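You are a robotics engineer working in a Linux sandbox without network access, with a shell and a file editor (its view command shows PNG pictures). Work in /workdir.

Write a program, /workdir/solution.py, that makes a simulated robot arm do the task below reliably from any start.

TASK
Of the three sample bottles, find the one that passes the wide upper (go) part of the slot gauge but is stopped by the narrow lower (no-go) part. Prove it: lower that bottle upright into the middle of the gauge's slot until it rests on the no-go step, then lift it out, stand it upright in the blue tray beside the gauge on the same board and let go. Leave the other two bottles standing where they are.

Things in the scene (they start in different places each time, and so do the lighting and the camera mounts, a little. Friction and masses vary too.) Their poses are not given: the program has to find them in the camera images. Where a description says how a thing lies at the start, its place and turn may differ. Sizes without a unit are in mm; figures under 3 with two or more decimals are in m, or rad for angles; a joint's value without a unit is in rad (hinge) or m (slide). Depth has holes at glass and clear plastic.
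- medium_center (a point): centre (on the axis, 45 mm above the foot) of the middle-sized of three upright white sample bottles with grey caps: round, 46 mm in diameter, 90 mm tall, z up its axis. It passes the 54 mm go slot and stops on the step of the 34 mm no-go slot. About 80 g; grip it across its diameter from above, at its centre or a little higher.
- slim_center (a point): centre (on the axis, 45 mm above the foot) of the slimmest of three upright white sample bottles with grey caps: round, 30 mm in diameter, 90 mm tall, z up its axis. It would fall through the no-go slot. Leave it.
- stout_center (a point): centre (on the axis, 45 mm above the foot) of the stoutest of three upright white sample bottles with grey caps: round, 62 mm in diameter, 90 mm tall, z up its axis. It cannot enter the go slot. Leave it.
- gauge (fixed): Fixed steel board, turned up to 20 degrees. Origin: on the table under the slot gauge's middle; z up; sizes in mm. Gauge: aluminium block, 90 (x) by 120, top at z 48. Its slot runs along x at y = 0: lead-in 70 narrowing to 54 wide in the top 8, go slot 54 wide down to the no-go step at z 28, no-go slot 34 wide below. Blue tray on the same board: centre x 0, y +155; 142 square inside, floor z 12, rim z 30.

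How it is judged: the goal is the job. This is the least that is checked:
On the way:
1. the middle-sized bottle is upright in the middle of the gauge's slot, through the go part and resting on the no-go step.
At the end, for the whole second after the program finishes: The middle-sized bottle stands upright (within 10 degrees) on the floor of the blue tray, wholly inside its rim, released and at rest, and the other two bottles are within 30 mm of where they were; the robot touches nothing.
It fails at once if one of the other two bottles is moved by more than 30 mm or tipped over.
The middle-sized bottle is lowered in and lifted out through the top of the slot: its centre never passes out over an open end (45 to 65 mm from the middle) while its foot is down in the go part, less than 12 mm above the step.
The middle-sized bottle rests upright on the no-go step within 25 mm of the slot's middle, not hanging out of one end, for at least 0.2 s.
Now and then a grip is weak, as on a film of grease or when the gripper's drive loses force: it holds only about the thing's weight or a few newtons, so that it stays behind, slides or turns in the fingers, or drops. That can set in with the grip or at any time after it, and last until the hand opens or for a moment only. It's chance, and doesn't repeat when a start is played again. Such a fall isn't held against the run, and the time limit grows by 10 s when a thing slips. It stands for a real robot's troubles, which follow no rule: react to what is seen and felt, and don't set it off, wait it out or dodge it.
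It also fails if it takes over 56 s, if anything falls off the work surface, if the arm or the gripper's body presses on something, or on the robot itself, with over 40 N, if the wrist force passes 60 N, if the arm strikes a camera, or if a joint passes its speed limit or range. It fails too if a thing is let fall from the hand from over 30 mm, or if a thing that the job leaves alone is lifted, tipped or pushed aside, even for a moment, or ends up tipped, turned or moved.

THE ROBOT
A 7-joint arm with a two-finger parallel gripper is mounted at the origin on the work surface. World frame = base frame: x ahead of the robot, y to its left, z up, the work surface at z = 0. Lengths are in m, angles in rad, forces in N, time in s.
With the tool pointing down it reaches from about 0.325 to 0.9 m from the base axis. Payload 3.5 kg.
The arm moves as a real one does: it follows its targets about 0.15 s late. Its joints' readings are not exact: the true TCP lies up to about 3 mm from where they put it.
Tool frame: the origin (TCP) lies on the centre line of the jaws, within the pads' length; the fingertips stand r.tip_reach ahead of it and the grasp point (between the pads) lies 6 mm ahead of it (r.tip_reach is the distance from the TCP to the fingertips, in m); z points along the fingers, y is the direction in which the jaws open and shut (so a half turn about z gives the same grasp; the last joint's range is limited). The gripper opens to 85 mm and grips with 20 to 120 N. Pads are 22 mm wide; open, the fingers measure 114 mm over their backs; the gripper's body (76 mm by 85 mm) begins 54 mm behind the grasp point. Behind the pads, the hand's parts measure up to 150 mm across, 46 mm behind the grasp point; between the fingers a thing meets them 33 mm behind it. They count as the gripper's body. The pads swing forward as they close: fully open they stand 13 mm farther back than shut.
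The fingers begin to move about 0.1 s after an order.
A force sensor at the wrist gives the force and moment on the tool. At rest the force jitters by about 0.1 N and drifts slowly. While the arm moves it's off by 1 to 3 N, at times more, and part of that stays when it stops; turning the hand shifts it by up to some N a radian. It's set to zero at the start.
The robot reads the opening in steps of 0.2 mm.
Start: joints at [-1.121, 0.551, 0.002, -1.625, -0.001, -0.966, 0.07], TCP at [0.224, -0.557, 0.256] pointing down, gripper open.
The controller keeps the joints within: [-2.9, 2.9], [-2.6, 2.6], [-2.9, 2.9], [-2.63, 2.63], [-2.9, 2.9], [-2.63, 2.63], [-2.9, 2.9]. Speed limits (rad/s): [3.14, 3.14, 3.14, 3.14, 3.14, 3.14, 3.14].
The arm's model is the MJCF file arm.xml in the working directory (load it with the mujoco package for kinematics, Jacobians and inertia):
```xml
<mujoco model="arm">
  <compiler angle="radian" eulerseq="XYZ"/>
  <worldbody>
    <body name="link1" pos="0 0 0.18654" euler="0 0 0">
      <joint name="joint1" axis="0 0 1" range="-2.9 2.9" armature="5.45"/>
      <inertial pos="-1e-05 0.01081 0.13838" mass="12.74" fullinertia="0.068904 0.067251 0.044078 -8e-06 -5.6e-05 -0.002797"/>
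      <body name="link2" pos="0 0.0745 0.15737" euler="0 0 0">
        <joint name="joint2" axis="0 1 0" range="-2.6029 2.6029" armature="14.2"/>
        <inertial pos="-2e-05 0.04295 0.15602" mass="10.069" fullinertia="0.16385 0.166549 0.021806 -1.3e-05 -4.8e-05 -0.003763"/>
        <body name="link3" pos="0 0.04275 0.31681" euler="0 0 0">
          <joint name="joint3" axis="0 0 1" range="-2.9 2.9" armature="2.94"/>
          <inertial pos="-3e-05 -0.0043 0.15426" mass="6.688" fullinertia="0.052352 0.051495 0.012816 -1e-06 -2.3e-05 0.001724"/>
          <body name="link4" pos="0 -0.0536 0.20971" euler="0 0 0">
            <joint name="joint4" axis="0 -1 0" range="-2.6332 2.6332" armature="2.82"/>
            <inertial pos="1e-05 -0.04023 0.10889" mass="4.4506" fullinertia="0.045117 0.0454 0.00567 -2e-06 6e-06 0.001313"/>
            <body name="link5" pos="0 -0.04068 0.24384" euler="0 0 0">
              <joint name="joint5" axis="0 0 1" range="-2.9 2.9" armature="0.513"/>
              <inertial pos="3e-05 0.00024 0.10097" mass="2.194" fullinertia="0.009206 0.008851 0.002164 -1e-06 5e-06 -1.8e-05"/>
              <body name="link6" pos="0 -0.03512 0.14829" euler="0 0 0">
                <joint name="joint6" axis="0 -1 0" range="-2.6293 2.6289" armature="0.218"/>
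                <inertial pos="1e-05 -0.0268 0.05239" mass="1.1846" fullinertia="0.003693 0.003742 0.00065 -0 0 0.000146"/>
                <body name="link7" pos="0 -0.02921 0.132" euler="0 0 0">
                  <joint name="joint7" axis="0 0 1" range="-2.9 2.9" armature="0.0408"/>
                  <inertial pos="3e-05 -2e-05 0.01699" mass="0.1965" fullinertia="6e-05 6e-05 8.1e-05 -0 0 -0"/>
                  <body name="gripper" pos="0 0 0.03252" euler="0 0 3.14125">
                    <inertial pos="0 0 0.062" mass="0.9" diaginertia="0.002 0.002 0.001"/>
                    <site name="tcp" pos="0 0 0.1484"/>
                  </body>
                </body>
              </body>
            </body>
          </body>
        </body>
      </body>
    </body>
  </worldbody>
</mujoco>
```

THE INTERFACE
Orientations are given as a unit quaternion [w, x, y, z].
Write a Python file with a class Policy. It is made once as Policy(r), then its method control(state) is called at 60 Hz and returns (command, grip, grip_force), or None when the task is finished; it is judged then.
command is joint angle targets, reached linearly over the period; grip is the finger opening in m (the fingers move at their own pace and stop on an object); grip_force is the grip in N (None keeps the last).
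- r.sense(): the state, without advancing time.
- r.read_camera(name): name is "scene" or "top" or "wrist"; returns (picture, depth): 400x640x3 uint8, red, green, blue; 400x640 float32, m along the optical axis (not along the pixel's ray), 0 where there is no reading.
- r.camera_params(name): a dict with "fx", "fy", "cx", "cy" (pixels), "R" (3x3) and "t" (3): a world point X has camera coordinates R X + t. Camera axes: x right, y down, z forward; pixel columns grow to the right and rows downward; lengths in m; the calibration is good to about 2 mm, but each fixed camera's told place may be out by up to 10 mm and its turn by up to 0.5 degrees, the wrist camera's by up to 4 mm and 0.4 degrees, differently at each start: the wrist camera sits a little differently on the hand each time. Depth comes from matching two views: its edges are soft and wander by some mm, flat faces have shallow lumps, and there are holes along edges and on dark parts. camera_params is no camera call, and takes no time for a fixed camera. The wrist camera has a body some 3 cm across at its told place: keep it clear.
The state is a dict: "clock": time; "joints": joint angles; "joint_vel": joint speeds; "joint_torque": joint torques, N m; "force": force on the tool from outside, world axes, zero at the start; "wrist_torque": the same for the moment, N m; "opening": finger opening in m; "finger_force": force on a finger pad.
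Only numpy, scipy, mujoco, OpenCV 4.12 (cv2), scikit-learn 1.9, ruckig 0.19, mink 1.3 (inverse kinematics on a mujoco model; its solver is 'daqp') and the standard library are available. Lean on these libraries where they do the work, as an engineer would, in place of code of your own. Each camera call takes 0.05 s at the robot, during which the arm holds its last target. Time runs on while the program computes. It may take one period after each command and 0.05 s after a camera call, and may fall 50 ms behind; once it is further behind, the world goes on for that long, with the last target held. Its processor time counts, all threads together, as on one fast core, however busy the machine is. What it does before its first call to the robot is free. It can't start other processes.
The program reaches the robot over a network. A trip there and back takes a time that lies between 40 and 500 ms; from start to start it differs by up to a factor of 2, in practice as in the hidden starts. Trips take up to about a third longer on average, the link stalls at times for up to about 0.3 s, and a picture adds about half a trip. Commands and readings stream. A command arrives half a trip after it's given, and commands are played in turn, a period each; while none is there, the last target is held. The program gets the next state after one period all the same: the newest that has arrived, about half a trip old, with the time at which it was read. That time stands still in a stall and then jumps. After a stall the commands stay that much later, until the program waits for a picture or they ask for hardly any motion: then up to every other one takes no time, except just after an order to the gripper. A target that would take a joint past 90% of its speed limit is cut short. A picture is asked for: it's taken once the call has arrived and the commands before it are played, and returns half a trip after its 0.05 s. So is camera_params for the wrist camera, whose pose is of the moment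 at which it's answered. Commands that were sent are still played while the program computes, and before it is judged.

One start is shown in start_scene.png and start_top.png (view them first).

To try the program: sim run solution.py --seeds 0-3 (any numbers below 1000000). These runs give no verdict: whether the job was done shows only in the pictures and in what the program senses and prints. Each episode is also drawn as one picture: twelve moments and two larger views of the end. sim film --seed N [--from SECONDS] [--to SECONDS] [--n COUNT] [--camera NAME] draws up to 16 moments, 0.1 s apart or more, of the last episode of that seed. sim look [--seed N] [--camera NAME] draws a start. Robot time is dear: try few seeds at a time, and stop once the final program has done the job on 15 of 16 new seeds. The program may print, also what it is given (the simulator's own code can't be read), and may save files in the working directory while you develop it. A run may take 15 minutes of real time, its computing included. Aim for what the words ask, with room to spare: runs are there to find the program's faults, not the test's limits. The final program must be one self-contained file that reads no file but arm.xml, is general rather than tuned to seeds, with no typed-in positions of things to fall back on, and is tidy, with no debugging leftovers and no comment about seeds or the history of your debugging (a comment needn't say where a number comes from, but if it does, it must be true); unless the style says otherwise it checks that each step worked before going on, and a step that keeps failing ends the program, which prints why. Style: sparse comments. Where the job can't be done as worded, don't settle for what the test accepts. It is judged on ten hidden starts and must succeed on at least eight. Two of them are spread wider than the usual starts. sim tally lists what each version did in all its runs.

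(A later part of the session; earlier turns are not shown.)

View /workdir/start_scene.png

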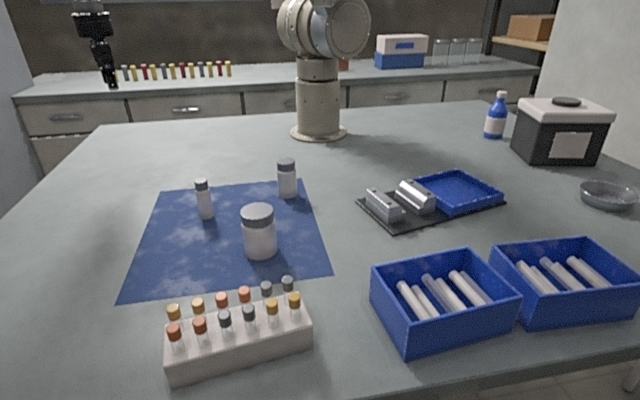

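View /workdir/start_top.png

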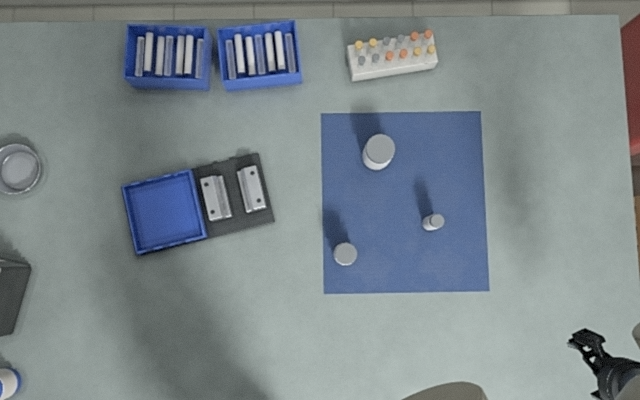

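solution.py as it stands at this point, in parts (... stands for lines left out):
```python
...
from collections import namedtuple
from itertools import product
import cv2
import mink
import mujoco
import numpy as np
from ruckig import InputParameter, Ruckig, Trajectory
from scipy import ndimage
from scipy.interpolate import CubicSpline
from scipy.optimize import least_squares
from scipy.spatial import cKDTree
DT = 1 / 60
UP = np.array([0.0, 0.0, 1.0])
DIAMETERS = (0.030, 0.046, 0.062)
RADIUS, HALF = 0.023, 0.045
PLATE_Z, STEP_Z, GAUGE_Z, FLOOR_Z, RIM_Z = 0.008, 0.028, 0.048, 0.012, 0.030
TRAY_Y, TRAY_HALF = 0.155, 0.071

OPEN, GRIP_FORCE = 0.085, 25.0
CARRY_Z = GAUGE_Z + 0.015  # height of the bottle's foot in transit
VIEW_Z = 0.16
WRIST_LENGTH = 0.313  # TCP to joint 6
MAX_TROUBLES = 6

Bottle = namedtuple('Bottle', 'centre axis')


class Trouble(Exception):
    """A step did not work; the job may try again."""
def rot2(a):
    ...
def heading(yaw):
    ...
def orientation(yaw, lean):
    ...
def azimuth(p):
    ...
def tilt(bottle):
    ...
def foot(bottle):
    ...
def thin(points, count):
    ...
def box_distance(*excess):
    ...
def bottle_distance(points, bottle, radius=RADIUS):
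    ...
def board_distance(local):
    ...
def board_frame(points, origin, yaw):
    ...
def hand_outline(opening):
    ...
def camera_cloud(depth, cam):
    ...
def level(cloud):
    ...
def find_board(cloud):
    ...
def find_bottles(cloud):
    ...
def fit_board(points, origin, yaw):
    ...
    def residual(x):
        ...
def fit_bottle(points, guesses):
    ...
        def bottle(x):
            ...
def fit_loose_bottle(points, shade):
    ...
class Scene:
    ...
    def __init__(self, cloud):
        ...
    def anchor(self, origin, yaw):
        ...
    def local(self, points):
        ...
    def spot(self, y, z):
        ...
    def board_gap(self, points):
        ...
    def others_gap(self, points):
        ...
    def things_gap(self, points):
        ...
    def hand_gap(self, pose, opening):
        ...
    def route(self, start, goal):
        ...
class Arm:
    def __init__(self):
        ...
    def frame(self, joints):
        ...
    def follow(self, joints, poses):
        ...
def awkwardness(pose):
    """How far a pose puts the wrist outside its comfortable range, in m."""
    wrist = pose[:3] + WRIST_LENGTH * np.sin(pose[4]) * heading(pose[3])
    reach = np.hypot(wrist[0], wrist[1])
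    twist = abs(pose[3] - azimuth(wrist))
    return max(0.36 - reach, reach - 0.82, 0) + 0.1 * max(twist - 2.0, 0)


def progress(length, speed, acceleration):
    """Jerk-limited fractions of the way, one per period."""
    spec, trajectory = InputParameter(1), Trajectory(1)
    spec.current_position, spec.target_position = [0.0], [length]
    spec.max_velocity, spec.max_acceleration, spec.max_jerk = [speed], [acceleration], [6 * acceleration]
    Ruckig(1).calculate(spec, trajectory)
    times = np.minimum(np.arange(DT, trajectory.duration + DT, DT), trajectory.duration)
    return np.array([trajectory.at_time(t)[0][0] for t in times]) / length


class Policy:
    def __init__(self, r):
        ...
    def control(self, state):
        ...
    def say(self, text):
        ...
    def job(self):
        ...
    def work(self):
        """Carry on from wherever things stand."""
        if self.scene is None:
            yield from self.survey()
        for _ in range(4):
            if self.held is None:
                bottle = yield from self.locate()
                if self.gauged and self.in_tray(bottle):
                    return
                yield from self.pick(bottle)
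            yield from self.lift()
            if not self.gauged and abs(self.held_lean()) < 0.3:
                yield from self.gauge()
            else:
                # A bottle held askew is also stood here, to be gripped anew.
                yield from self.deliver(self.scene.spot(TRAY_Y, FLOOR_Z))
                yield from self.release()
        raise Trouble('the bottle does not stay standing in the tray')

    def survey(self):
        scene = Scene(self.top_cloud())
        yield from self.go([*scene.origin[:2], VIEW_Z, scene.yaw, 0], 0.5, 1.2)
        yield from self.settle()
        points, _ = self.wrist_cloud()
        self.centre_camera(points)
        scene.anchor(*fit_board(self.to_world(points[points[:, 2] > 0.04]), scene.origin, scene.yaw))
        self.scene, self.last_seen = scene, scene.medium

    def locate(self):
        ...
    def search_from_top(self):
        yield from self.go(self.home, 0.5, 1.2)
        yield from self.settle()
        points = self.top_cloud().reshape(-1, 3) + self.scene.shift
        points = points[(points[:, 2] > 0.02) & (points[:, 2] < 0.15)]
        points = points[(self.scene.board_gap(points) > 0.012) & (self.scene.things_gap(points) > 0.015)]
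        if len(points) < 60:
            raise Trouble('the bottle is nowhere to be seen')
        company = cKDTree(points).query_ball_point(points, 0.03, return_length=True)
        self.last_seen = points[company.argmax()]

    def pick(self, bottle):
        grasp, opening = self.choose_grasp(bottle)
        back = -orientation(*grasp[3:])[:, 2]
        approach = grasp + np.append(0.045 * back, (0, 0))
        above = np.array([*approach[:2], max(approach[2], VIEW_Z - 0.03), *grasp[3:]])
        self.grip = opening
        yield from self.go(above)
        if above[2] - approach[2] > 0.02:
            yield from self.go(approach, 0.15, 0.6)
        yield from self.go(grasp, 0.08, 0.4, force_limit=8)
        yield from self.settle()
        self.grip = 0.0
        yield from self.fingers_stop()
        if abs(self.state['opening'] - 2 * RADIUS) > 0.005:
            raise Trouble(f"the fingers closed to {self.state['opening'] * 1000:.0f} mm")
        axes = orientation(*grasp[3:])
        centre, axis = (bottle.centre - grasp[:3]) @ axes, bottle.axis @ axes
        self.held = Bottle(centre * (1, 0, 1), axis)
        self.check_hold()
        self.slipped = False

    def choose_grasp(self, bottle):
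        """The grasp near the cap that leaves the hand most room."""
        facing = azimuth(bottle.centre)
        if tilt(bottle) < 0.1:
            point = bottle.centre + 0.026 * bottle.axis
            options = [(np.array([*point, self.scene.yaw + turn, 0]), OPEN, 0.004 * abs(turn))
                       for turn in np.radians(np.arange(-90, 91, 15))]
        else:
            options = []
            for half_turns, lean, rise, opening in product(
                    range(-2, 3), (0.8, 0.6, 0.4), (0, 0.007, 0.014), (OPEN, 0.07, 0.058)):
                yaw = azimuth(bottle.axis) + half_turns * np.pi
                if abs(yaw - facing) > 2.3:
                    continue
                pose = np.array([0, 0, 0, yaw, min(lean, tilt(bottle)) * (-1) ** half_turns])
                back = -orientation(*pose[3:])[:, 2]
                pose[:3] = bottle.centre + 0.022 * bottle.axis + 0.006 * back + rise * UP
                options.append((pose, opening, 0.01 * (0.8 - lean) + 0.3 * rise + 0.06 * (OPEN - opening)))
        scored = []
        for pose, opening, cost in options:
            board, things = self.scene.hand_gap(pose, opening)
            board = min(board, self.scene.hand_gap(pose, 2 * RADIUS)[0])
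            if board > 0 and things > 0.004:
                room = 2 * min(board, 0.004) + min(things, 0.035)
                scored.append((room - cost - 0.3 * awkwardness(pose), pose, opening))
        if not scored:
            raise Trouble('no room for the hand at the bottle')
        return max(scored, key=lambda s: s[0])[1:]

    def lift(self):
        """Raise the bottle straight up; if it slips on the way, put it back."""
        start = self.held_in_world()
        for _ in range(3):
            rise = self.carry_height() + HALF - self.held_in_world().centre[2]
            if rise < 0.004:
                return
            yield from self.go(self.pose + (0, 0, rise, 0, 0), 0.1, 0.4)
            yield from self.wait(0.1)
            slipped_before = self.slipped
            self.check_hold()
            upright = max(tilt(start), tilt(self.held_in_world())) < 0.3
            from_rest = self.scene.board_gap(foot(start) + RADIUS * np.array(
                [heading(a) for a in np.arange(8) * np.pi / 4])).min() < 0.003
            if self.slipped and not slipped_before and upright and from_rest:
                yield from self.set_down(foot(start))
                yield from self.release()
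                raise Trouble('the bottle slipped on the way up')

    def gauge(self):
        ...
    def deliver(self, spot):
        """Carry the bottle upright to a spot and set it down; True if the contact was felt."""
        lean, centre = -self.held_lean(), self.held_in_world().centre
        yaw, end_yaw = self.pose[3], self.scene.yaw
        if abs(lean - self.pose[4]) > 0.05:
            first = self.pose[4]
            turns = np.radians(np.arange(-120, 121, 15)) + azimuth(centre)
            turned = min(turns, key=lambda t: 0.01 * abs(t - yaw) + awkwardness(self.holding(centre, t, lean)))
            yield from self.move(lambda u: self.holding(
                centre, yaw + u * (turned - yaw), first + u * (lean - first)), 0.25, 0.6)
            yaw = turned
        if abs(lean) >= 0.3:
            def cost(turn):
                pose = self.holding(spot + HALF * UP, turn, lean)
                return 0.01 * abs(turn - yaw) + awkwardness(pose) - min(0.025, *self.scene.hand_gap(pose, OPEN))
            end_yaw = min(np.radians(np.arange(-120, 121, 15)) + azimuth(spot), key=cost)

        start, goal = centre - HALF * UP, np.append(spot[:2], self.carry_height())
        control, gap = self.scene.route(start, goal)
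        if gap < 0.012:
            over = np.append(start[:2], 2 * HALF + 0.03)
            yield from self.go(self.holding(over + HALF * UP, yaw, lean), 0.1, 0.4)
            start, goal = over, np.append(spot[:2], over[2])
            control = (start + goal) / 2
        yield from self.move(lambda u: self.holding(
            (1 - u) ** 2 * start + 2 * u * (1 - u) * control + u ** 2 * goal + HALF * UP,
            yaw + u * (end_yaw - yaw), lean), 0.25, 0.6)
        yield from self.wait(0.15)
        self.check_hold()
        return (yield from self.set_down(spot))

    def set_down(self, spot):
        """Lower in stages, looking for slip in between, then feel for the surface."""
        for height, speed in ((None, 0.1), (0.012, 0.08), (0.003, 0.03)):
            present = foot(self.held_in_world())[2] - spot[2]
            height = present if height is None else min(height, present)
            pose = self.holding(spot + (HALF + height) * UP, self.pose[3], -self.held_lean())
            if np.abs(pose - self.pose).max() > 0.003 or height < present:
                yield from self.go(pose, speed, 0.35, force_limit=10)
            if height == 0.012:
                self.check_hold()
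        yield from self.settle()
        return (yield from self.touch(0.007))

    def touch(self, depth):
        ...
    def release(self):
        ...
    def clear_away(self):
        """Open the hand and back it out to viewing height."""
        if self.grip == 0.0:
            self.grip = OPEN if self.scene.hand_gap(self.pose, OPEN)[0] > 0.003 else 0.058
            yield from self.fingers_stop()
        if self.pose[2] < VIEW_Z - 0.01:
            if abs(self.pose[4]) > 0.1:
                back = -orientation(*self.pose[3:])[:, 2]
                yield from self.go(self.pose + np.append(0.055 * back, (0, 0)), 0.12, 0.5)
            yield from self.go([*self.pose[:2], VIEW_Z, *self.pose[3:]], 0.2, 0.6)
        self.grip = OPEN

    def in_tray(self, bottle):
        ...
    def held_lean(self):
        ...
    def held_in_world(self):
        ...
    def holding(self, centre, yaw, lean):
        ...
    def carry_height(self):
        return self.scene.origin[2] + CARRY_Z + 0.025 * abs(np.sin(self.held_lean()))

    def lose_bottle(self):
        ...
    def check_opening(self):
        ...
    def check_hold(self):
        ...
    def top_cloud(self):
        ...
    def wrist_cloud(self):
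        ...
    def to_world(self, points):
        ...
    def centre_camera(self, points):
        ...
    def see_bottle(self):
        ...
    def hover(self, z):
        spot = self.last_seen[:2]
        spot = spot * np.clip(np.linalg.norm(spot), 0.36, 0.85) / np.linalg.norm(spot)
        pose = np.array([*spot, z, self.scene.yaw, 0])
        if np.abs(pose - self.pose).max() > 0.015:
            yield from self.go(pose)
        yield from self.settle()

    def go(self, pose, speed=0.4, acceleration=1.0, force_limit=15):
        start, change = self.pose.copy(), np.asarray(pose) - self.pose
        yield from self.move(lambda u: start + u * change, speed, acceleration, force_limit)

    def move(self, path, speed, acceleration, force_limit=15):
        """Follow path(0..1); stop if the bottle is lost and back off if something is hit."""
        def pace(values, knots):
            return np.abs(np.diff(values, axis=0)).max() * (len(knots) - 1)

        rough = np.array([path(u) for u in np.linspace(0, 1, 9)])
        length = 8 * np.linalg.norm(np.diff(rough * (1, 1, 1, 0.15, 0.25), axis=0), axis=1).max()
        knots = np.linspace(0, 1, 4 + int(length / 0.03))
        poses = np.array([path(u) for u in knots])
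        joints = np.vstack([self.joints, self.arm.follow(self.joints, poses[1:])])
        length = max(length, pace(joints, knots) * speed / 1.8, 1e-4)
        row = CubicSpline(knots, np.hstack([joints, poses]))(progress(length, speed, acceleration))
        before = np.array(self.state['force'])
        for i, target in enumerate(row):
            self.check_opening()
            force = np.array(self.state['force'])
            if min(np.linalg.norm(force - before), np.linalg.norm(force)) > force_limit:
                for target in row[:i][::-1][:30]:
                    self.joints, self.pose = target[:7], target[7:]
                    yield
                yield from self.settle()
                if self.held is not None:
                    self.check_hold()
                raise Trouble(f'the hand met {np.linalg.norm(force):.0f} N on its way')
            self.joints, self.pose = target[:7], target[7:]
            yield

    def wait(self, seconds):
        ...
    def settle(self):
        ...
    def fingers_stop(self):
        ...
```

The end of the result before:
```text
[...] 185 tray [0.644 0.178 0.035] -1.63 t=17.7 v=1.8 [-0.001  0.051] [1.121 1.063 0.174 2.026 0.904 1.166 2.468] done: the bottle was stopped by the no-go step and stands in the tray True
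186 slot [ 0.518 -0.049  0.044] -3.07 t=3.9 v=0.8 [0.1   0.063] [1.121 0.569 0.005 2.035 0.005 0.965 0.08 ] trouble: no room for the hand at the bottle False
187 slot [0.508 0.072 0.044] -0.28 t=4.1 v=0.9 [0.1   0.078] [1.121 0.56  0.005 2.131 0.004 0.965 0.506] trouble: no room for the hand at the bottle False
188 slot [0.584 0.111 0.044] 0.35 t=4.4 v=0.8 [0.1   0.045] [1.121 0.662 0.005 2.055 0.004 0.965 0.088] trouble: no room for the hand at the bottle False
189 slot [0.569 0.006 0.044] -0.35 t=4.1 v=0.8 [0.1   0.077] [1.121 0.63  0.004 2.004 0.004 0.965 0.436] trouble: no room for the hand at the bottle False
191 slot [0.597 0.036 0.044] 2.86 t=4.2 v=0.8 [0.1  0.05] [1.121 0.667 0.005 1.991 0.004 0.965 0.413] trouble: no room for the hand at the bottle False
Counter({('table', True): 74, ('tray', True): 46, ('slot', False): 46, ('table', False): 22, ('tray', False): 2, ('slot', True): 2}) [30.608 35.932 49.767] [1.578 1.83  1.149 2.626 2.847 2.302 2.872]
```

```bash
cd /workdir; python3 - <<'E'
s=open('solution.py').read()
a=s.index("    def pick(self, bottle):");b=s.index("        yield from self.settle()\n        self.grip = 0.0")
s=s[:a]+'''    def pick(self, bottle):
        grasp, self.grip = self.choose_grasp(bottle)
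        above, approach = way_in(grasp)
        yield from self.go(above)
        if above[2] - approach[2] > 0.02:
            yield from self.go(approach, 0.15, 0.6)
        yield from self.go(grasp, 0.08, 0.4, force_limit=8)
'''+s[b:]
s=s.replace('''def progress(''','''def backed_off(pose, distance):
    return pose - np.append(distance * orientation(*pose[3:])[:, 2], (0, 0))


def way_in(grasp):
    approach = backed_off(grasp, 0.045)
    above = approach.copy()
    above[2] = max(approach[2], VIEW_Z - 0.03)
    return above, approach


def progress(''')
s=s.replace('''                back = -orientation(*self.pose[3:])[:, 2]
                yield from self.go(self.pose + np.append(0.055 * back, (0, 0)), 0.12, 0.5)''','''                yield from self.go(backed_off(self.pose, 0.055), 0.12, 0.5)''')
s=s.replace('''                pose = np.array([0, 0, 0, yaw, min(lean, tilt(bottle)) * (-1) ** half_turns])
                back = -orientation(*pose[3:])[:, 2]
                pose[:3] = bottle.centre + 0.022 * bottle.axis + 0.006 * back + rise * UP
                options.append((pose, opening, 0.01 * (0.8 - lean) + 0.3 * rise + 0.06 * (OPEN - opening)))
''','''                point = bottle.centre + 0.022 * bottle.axis + rise * UP
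                pose = np.array([*point, yaw, min(lean, tilt(bottle)) * (-1) ** half_turns])
                cost = 0.03 * (0.8 - lean) + 0.5 * rise + 0.1 * (OPEN - opening)
                options.append((backed_off(pose, 0.006), opening, cost))
''')
s=s.replace("(0.8, 0.6, 0.4), (0, 0.007, 0.014)","(0.8, 0.6, 0.4, 0.25), (0, 0.005, 0.01)")
a=s.index("            board, things = self.scene.hand_gap(pose, opening)");b=s.index("    def lift(self)")
s=s[:a]+'''            stages = ((pose, opening), (pose, 2 * RADIUS), (backed_off(pose, 0.025), opening))
            board, things = np.min([self.scene.hand_gap(*stage) for stage in stages], axis=0)
            if board > 0 and things > 0.004:
                room = 2 * min(board, 0.004) + min(things, 0.03)
                scored.append((cost + 0.3 * awkwardness(pose) - room, pose, opening))
        for _, pose, opening in sorted(scored, key=lambda s: s[0])[:30]:
            if self.can_reach(*way_in(pose), pose, pose + (0, 0, 0.12, 0, 0)):
                return pose, opening
        raise Trouble('no room for the hand at the bottle')

'''+s[b:]
a=s.index("        yaw, end_yaw = self.pose[3], self.scene.yaw");b=s.index("        start, goal = centre - HALF")
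s=s[:a]+'''        yaw, first, end_yaw = self.pose[3], self.pose[4], self.scene.yaw
        if abs(lean) >= UPRIGHT:
            end_yaw = self.choose_heading(centre, spot + HALF * UP, lean)
        if abs(lean - first) > 0.05:
            turned = end_yaw if abs(lean) >= UPRIGHT else yaw
            yield from self.move(lambda u: self.holding(
                centre, yaw + u * (turned - yaw), first + u * (lean - first)), 0.25, 0.6)
            yaw = turned

'''+s[b:]
s=s.replace('''    def set_down(self''','''    def choose_heading(self, start, end, lean):
        """Which way the hand should lean while it stands a bottle up."""
        def cost(yaw):
            poses = [self.holding(centre, yaw, lean) for centre in (start, end)]
            room = min(0.025, *self.scene.hand_gap(poses[0], 2 * RADIUS), *self.scene.hand_gap(poses[1], OPEN))
            return 0.005 * abs(yaw - self.pose[3]) + 0.3 * sum(map(awkwardness, poses)) - room

        for yaw in sorted(np.radians(np.arange(-135, 136, 15)) + azimuth(end), key=cost):
            upright, over, down = (self.holding(c, yaw, lean) for c in (start, [*end[:2], start[2]], end))
            if self.can_reach(upright, over, down, *way_in(down)[::-1]):
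                return yaw
        raise Trouble('the arm cannot stand the bottle up')

    def set_down(self''')
s=s.replace('''    def go(self''','''    def can_reach(self, *poses):
        row = [np.linspace(a, b, 3 + int(np.linalg.norm((b - a) * POSE_SCALE) / 0.04))[1:]
               for a, b in zip((self.pose, *poses), poses)]
        try:
            joints = self.arm.follow(self.joints, np.vstack(row))
        except Trouble:
            return False
        return np.all(np.abs(joints) < self.arm.model.jnt_range[:, 1] - 0.1)

    def go(self''')
s=s.replace("rough * (1, 1, 1, 0.15, 0.25)","rough * POSE_SCALE")
s=s.replace("MAX_TROUBLES = 6","POSE_SCALE = (1, 1, 1, 0.15, 0.25)  # weighs a pose's angles against its lengths\nUPRIGHT = 0.3  # a bottle held more askew than this is gripped anew before gauging\nMAX_TROUBLES = 6")
s=s.replace("abs(self.held_lean()) < 0.3","abs(self.held_lean()) < UPRIGHT").replace("held_in_world())) < 0.3","held_in_world())) < UPRIGHT")
s=s.replace("CARRY_Z + 0.025 * abs","CARRY_Z + 0.045 * abs")
open('solution.py','w').write(s)
E
OMP_NUM_THREADS=1 python3 dev/mock.py | grep -v " slot "
```

```text
0 table [ 0.486 -0.323  0.023] 0.86 t=3.4 v=0.7 [0.148 0.06 ] [1.121 0.649 0.004 1.788 0.003 0.965 0.583] trouble: no room for the hand at the bottle False
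1 table [ 0.5   -0.075  0.023] 2.82 t=3.8 v=0.8 [0.104 0.06 ] [1.121 0.56  0.004 2.042 0.004 0.965 0.217] trouble: no room for the hand at the bottle False
2 table [ 0.614 -0.075  0.023] -0.42 t=21.3 v=1.9 [0.009 0.004] [1.121 1.431 0.51  2.182 2.752 2.098 2.814] trouble: no room for the hand at the bottle False
5 table [ 0.417 -0.101  0.023] -1.35 t=3.7 v=0.9 [0.131 0.051] [1.121 0.56  0.005 2.175 0.004 0.965 0.143] trouble: no room for the hand at the bottle False
7 table [0.687 0.154 0.023] 0.79 t=20.3 v=1.8 [0.005 0.031] [1.121 1.197 0.494 2.275 2.745 1.481 2.257] trouble: no room for the hand at the bottle False
8 table [ 0.716 -0.143  0.023] -1.09 t=25.4 v=2.0 [0.005 0.026] [1.121 1.156 0.607 2.256 2.751 1.413 2.814] trouble: no room for the hand at the bottle False
9 table [ 0.694 -0.333  0.023] 2.26 t=3.7 v=0.7 [0.148 0.063] [1.121 0.931 0.004 1.655 0.004 1.079 0.079] trouble: no room for the hand at the bottle False
15 tray [0.655 0.136 0.035] 1.21 t=20.0 v=1.9 [-0.001  0.052] [1.121 1.336 0.195 1.99  1.089 1.726 2.309] done: the bottle was stopped by the no-go step and stands in the tray True
26 table [ 0.475 -0.306  0.023] -0.05 t=21.2 v=1.8 [0.004 0.039] [1.121 1.272 0.503 2.27  2.751 1.769 2.814] trouble: no room for the hand at the bottle False
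31 table [ 0.617 -0.324  0.023] -0.17 t=25.7 v=2.1 [0.005 0.024] [1.121 1.244 0.494 2.286 2.745 1.606 2.257] trouble: no room for the hand at the bottle False
32 table [0.62  0.282 0.023] -1.11 t=32.7 v=1.8 [-0.002  0.046] [1.121 1.127 0.278 2.101 0.826 1.43  2.608] done: the bottle was stopped by the no-go step and stands in the tray True
33 table [ 0.574 -0.219  0.023] 1.61 t=3.6 v=0.7 [0.138 0.065] [1.121 0.689 0.004 1.804 0.004 0.965 0.079] trouble: no room for the hand at the bottle False
39 tray [0.607 0.166 0.035] -2.22 t=21.2 v=1.9 [-0.001  0.066] [1.121 1.471 1.227 2.362 2.843 1.307 2.849] trouble: no room for the hand at the bottle False
49 table [ 0.59  -0.095  0.023] -0.86 t=23.1 v=2.1 [0.005 0.023] [1.121 1.048 0.762 2.222 2.746 1.327 2.258] trouble: no room for the hand at the bottle False
52 table [ 0.584 -0.012  0.023] 0.73 t=37.2 v=2.0 [-0.     0.044] [1.121 1.139 0.299 2.009 1.641 1.439 2.698] done: the bottle was stopped by the no-go step and stands in the tray True
55 table [ 0.703 -0.306  0.023] 1.28 t=24.9 v=1.8 [0.015 0.003] [1.121 1.443 0.236 1.905 1.973 2.096 1.798] done: the bottle was stopped by the no-go step and stands in the tray True
57 table [ 0.526 -0.248  0.023] -1.00 t=24.0 v=2.1 [0.01  0.001] [1.121 1.213 0.88  2.181 2.732 1.663 2.337] trouble: no room for the hand at the bottle False
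59 table [ 0.711 -0.283  0.023] -3.11 t=3.8 v=0.7 [0.148 0.037] [1.121 0.923 0.004 1.671 0.004 1.07  0.08 ] trouble: no room for the hand at the bottle False
61 tray [0.589 0.222 0.035] -2.15 t=21.7 v=1.9 [-0.     0.079] [1.32  1.472 1.264 2.369 2.851 1.229 2.845] trouble: no room for the hand at the bottle False
64 tray [0.611 0.227 0.035] 2.79 t=32.5 v=1.6 [-0.002  0.032] [1.121 1.483 0.167 2.084 0.823 2.016 1.155] done: the bottle was stopped by the no-go step and stands in the tray True
74 table [ 0.581 -0.009  0.023] 1.06 t=4.1 v=0.8 [0.1   0.044] [1.121 0.645 0.005 1.979 0.003 0.965 0.29 ] trouble: no room for the hand at the bottle False
78 table [ 0.693 -0.013  0.023] -0.51 t=26.3 v=2.1 [0.005 0.025] [1.121 1.234 0.878 2.265 2.759 1.421 2.791] trouble: no room for the hand at the bottle False
81 table [0.468 0.243 0.023] -0.41 t=19.2 v=1.9 [0.004 0.031] [1.501 1.124 0.847 2.264 2.731 1.56  2.337] trouble: no room for the hand at the bottle False
82 table [0.498 0.269 0.023] -1.73 t=4.6 v=1.0 [0.116 0.029] [1.121 0.625 0.005 2.234 0.004 0.965 0.713] trouble: no room for the hand at the bottle False
86 tray [0.478 0.228 0.035] -0.99 t=33.3 v=1.9 [-0.     0.046] [1.121 1.086 0.394 2.245 1.105 1.205 2.718] done: the bottle was stopped by the no-go step and stands in the tray True
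87 tray [0.618 0.121 0.035] -0.12 t=33.9 v=2.1 [-0.001  0.03 ] [1.121 1.235 0.509 2.306 0.845 1.766 0.906] done: the bottle was stopped by the no-go step and stands in the tray True
89 tray [0.64  0.175 0.035] -2.19 t=21.9 v=1.9 [0.004 0.051] [1.158 1.468 1.223 2.272 2.843 1.313 2.849] trouble: no room for the hand at the bottle False
99 table [ 0.525 -0.174  0.023] -1.20 t=23.0 v=2.1 [0.005 0.013] [1.121 1.147 0.804 2.333 2.732 1.494 2.337] trouble: no room for the hand at the bottle False
103 table [ 0.707 -0.149  0.023] -0.38 t=20.3 v=2.0 [0.015 0.029] [1.121 1.175 0.495 2.218 2.745 1.461 2.257] trouble: no room for the hand at the bottle False
105 table [ 0.717 -0.287  0.023] 0.87 t=20.5 v=1.8 [-0.013  0.021] [1.121 1.182 0.208 1.958 1.719 1.516 2.165] done: the bottle was stopped by the no-go step and stands in the tray True
110 tray [0.513 0.27  0.035] 2.70 t=18.2 v=1.8 [-0.001  0.046] [1.57  1.431 0.854 2.217 0.513 1.674 1.811] done: the bottle was stopped by the no-go step and stands in the tray True
111 tray [0.593 0.151 0.035] -2.18 t=20.8 v=2.1 [-0.002  0.065] [1.121 1.47  1.246 2.381 2.843 1.308 2.849] trouble: no room for the hand at the bottle False
135 tray [0.645 0.149 0.035] -1.52 t=17.8 v=1.8 [-0.001  0.077] [1.121 1.058 0.17  2.008 0.797 1.209 2.473] done: the bottle was stopped by the no-go step and stands in the tray True
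144 table [ 0.495 -0.303  0.023] -2.56 t=3.4 v=0.6 [0.148 0.063] [1.121 0.644 0.004 1.804 0.003 0.965 0.545] trouble: no room for the hand at the bottle False
147 table [ 0.586 -0.269  0.023] -2.62 t=3.6 v=0.7 [0.148 0.058] [1.121 0.731 0.004 1.745 0.004 0.965 0.07 ] trouble: no room for the hand at the bottle False
161 tray [0.592 0.188 0.035] 1.83 t=31.1 v=1.8 [-0.001  0.052] [1.121 1.121 0.194 2.087 0.703 1.283 2.553] done: the bottle was stopped by the no-go step and stands in the tray True
168 table [0.412 0.181 0.023] -1.44 t=4.3 v=1.1 [0.121 0.026] [1.121 0.56  0.005 2.322 0.005 0.965 0.441] trouble: no room for the hand at the bottle False
169 table [ 0.644 -0.051  0.023] -0.15 t=19.9 v=1.9 [0.005 0.029] [1.121 1.151 0.493 2.231 2.746 1.495 2.258] trouble: no room for the hand at the bottle False
176 table [ 0.663 -0.116  0.023] 2.32 t=4.0 v=0.7 [0.148 0.042] [1.121 0.773 0.004 1.81  0.003 0.965 0.458] trouble: no room for the hand at the bottle False
177 table [ 0.663 -0.241  0.023] 0.24 t=7.2 v=1.3 [0.005 0.005] [1.121 1.234 0.034 1.715 0.145 1.538 0.419] trouble: a pose is out of reach False
179 table [ 0.681 -0.095  0.023] -1.13 t=7.6 v=1.3 [0.005 0.008] [1.121 1.051 0.046 1.81  0.189 1.199 0.856] trouble: a pose is out of reach False
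180 tray [0.499 0.11  0.035] -1.84 t=24.6 v=2.0 [-0.001  0.053] [1.121 1.305 0.328 2.267 1.565 1.67  2.794] done: the bottle was stopped by the no-go step and stands in the tray True
184 tray [0.617 0.305 0.035] -3.03 t=35.0 v=2.0 [-0.001  0.044] [1.121 1.156 0.541 2.114 0.85  1.715 1.043] done: the bottle was stopped by the no-go step and stands in the tray True
185 tray [0.644 0.178 0.035] -1.63 t=18.0 v=1.8 [-0.002  0.051] [1.121 1.062 0.174 2.026 0.904 1.166 2.468] done: the bottle was stopped by the no-go step and stands in the tray True
Counter({('table', True): 70, ('slot', False): 47, ('tray', True): 44, ('table', False): 26, ('tray', False): 4, ('slot', True): 1}) [23.058 35.943 40.633] [1.578 1.83  1.264 2.534 2.851 2.293 2.89 ]
```

```bash
cd /workdir; python3 - <<'E'
s=open('solution.py').read()
s=s.replace("""        return np.all(np.abs(joints) < self.arm.model.jnt_range[:, 1] - 0.1)
""","""        unflipped = joints[:, 3].max() < -0.3 and np.abs(joints[:, 4]).max() < 2.1
        return unflipped and np.all(np.abs(joints) < self.arm.model.jnt_range[:, 1] - 0.1)
""")
s=s.replace("pose + (0, 0, 0.12, 0, 0)","pose + (0, 0, 0.14 if pose[4] else 0.07, 0, 0)")
s=s.replace("""                if abs(yaw - facing) > 2.3:
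""","""                camera_ends_low = half_turns % 2 and tilt(bottle) - lean > 1.0
                if abs(yaw - facing) > 2.3 or camera_ends_low:
""")
s=s.replace("""            if self.can_reach(upright, over, down, *way_in(down)[::-1]):
""","""            withdrawn = (*way_in(down)[::-1], np.array([*end[:2], VIEW_Z, self.scene.yaw, 0]))
            if min(self.scene.hand_gap(down, OPEN)) > 0 and self.can_reach(upright, over, down, *withdrawn):
""")
s=s.replace("        raise Trouble('no room for the hand at the bottle')","        raise Trouble('no clear grasp of the bottle within reach')")
open('solution.py','w').write(s)
E
OMP_NUM_THREADS=1 python3 dev/mock.py | grep -v " slot " | cut -c1-190
```

```text
0 table [ 0.486 -0.323  0.023] 0.86 t=3.4 v=0.7 [0.148 0.06 ] [1.121 0.649 0.004 1.788 0.003 0.965 0.583] trouble: no clear grasp of the bottle within reach False
1 table [ 0.5   -0.075  0.023] 2.82 t=3.8 v=0.8 [0.104 0.06 ] [1.121 0.56  0.004 2.042 0.004 0.965 0.217] trouble: no clear grasp of the bottle within reach False
3 table [0.476 0.171 0.023] -2.60 t=4.3 v=1.0 [0.133 0.036] [1.121 0.56  0.005 2.226 0.004 0.965 0.78 ] trouble: no clear grasp of the bottle within reach False
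5 table [ 0.417 -0.101  0.023] -1.35 t=3.7 v=0.9 [0.131 0.051] [1.121 0.56  0.005 2.175 0.004 0.965 0.143] trouble: no clear grasp of the bottle within reach False
9 table [ 0.694 -0.333  0.023] 2.26 t=3.7 v=0.7 [0.148 0.063] [1.121 0.931 0.004 1.655 0.004 1.079 0.079] trouble: no clear grasp of the bottle within reach False
15 tray [0.655 0.136 0.035] 1.21 t=20.0 v=1.9 [-0.001  0.052] [1.121 1.336 0.195 1.99  1.089 1.726 2.309] done: the bottle was stopped by the no-go step and stands in the tray True
28 table [ 0.416 -0.136  0.023] -2.94 t=3.6 v=0.9 [0.148 0.044] [1.121 0.56  0.005 2.149 0.004 0.965 0.079] trouble: no clear grasp of the bottle within reach False
31 table [ 0.617 -0.324  0.023] -0.17 t=7.1 v=1.3 [0.005 0.024] [1.121 1.244 0.017 1.681 0.07  1.606 0.199] trouble: a pose is out of reach False
32 table [0.62  0.282 0.023] -1.11 t=32.7 v=1.8 [-0.002  0.046] [1.121 1.127 0.278 2.101 0.826 1.43  2.608] done: the bottle was stopped by the no-go step and stands in the tray True
33 table [ 0.574 -0.219  0.023] 1.61 t=3.6 v=0.7 [0.138 0.065] [1.121 0.689 0.004 1.804 0.004 0.965 0.079] trouble: no clear grasp of the bottle within reach False
39 tray [0.607 0.166 0.035] -2.22 t=34.5 v=2.0 [-0.001  0.054] [1.121 1.204 0.322 2.362 1.076 1.851 0.686] done: the bottle was stopped by the no-go step and stands in the tray True
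52 table [ 0.584 -0.012  0.023] 0.73 t=37.2 v=2.0 [-0.     0.044] [1.121 1.139 0.299 2.009 1.641 1.439 2.698] done: the bottle was stopped by the no-go step and stands in the tray True
55 table [ 0.703 -0.306  0.023] 1.28 t=7.7 v=1.6 [0.015 0.003] [1.121 1.09  0.073 1.663 0.247 1.174 1.394] trouble: a pose is out of reach False
57 table [ 0.526 -0.248  0.023] -1.00 t=34.0 v=1.9 [0.01  0.001] [1.121 1.26  0.329 2.565 1.532 1.882 0.719] done: the bottle was stopped by the no-go step and stands in the tray True
59 table [ 0.711 -0.283  0.023] -3.11 t=3.8 v=0.7 [0.148 0.037] [1.121 0.923 0.004 1.671 0.004 1.07  0.08 ] trouble: no clear grasp of the bottle within reach False
61 tray [0.589 0.222 0.035] -2.15 t=35.1 v=2.0 [-0.     0.079] [1.121 1.117 0.308 2.369 1.038 1.755 0.734] done: the bottle was stopped by the no-go step and stands in the tray True
64 tray [0.611 0.227 0.035] 2.79 t=4.6 v=0.9 [0.1   0.044] [1.121 0.742 0.005 2.084 0.004 0.965 0.573] trouble: no clear grasp of the bottle within reach False
74 table [ 0.581 -0.009  0.023] 1.06 t=4.1 v=0.8 [0.1   0.044] [1.121 0.645 0.005 1.979 0.003 0.965 0.29 ] trouble: no clear grasp of the bottle within reach False
78 table [ 0.693 -0.013  0.023] -0.51 t=26.3 v=2.1 [0.005 0.025] [1.121 1.234 0.878 2.265 2.759 1.421 2.791] trouble: no clear grasp of the bottle within reach False
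79 table [ 0.428 -0.268  0.023] -2.92 t=3.3 v=0.7 [0.148 0.063] [1.121 0.56  0.005 1.973 0.004 0.965 0.194] trouble: no clear grasp of the bottle within reach False
81 table [0.468 0.243 0.023] -0.41 t=19.2 v=1.9 [0.004 0.031] [1.501 1.124 0.847 2.264 2.731 1.56  2.337] trouble: no clear grasp of the bottle within reach False
82 table [0.498 0.269 0.023] -1.73 t=4.6 v=1.0 [0.116 0.029] [1.121 0.625 0.005 2.234 0.004 0.965 0.713] trouble: no clear grasp of the bottle within reach False
86 tray [0.478 0.228 0.035] -0.99 t=33.3 v=1.9 [-0.     0.046] [1.121 1.086 0.394 2.245 1.105 1.205 2.718] done: the bottle was stopped by the no-go step and stands in the tray True
87 tray [0.618 0.121 0.035] -0.12 t=33.9 v=2.1 [-0.001  0.03 ] [1.121 1.235 0.509 2.306 0.845 1.766 0.906] done: the bottle was stopped by the no-go step and stands in the tray True
106 table [ 0.413 -0.27   0.023] 3.03 t=3.3 v=0.7 [0.148 0.043] [1.121 0.56  0.005 2.004 0.004 0.965 0.351] trouble: no clear grasp of the bottle within reach False
110 tray [0.513 0.27  0.035] 2.70 t=18.2 v=1.8 [-0.001  0.046] [1.57  1.431 0.854 2.217 0.513 1.674 1.811] done: the bottle was stopped by the no-go step and stands in the tray True
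111 tray [0.593 0.151 0.035] -2.18 t=34.9 v=2.2 [-0.002  0.05 ] [1.121 1.214 0.385 2.381 1.2   1.865 0.671] done: the bottle was stopped by the no-go step and stands in the tray True
131 table [0.426 0.291 0.023] -2.21 t=4.6 v=1.1 [0.148 0.029] [1.121 0.563 0.005 2.333 0.004 0.965 0.963] trouble: no clear grasp of the bottle within reach False
135 tray [0.645 0.149 0.035] -1.52 t=17.8 v=1.8 [-0.001  0.077] [1.121 1.058 0.17  2.008 0.797 1.209 2.473] done: the bottle was stopped by the no-go step and stands in the tray True
144 table [ 0.495 -0.303  0.023] -2.56 t=3.4 v=0.6 [0.148 0.063] [1.121 0.644 0.004 1.804 0.003 0.965 0.545] trouble: no clear grasp of the bottle within reach False
147 table [ 0.586 -0.269  0.023] -2.62 t=3.6 v=0.7 [0.148 0.058] [1.121 0.731 0.004 1.745 0.004 0.965 0.07 ] trouble: no clear grasp of the bottle within reach False
161 tray [0.592 0.188 0.035] 1.83 t=31.1 v=1.8 [-0.001  0.052] [1.121 1.121 0.194 2.087 0.703 1.283 2.553] done: the bottle was stopped by the no-go step and stands in the tray True
168 table [0.412 0.181 0.023] -1.44 t=4.3 v=1.1 [0.121 0.026] [1.121 0.56  0.005 2.322 0.005 0.965 0.441] trouble: no clear grasp of the bottle within reach False
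173 table [ 0.562 -0.168  0.023] -2.71 t=3.7 v=0.7 [0.134 0.043] [1.121 0.652 0.005 1.867 0.004 0.965 0.08 ] trouble: no clear grasp of the bottle within reach False
176 table [ 0.663 -0.116  0.023] 2.32 t=4.0 v=0.7 [0.148 0.042] [1.121 0.773 0.004 1.81  0.003 0.965 0.458] trouble: no clear grasp of the bottle within reach False
177 table [ 0.663 -0.241  0.023] 0.24 t=7.2 v=1.3 [0.005 0.005] [1.121 1.234 0.034 1.715 0.145 1.538 0.419] trouble: a pose is out of reach False
179 table [ 0.681 -0.095  0.023] -1.13 t=23.7 v=1.9 [0.005 0.008] [1.121 1.226 0.505 2.384 2.73  1.659 2.343] trouble: no clear grasp of the bottle within reach False
180 tray [0.499 0.11  0.035] -1.84 t=24.6 v=2.0 [-0.001  0.053] [1.121 1.305 0.328 2.267 1.565 1.67  2.794] done: the bottle was stopped by the no-go step and stands in the tray True
182 tray [0.494 0.247 0.035] -2.10 t=24.9 v=2.2 [0.005 0.046] [1.121 1.498 1.014 2.486 2.842 1.988 2.614] trouble: no clear grasp of the bottle within reach False
184 tray [0.617 0.305 0.035] -3.03 t=35.0 v=2.0 [-0.001  0.044] [1.121 1.156 0.541 2.114 0.85  1.715 1.043] done: the bottle was stopped by the no-go step and stands in the tray True
185 tray [0.644 0.178 0.035] -1.63 t=18.0 v=1.8 [-0.002  0.051] [1.121 1.062 0.174 2.026 0.904 1.166 2.468] done: the bottle was stopped by the no-go step and stands in the tray True
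Counter({('table', True): 72, ('tray', True): 46, ('slot', False): 46, ('table', False): 24, ('tray', False): 2, ('slot', True): 2}) [25.583 36.717 44.617] [1.578 1.83  1.135 2.565 2.842 2.1
```

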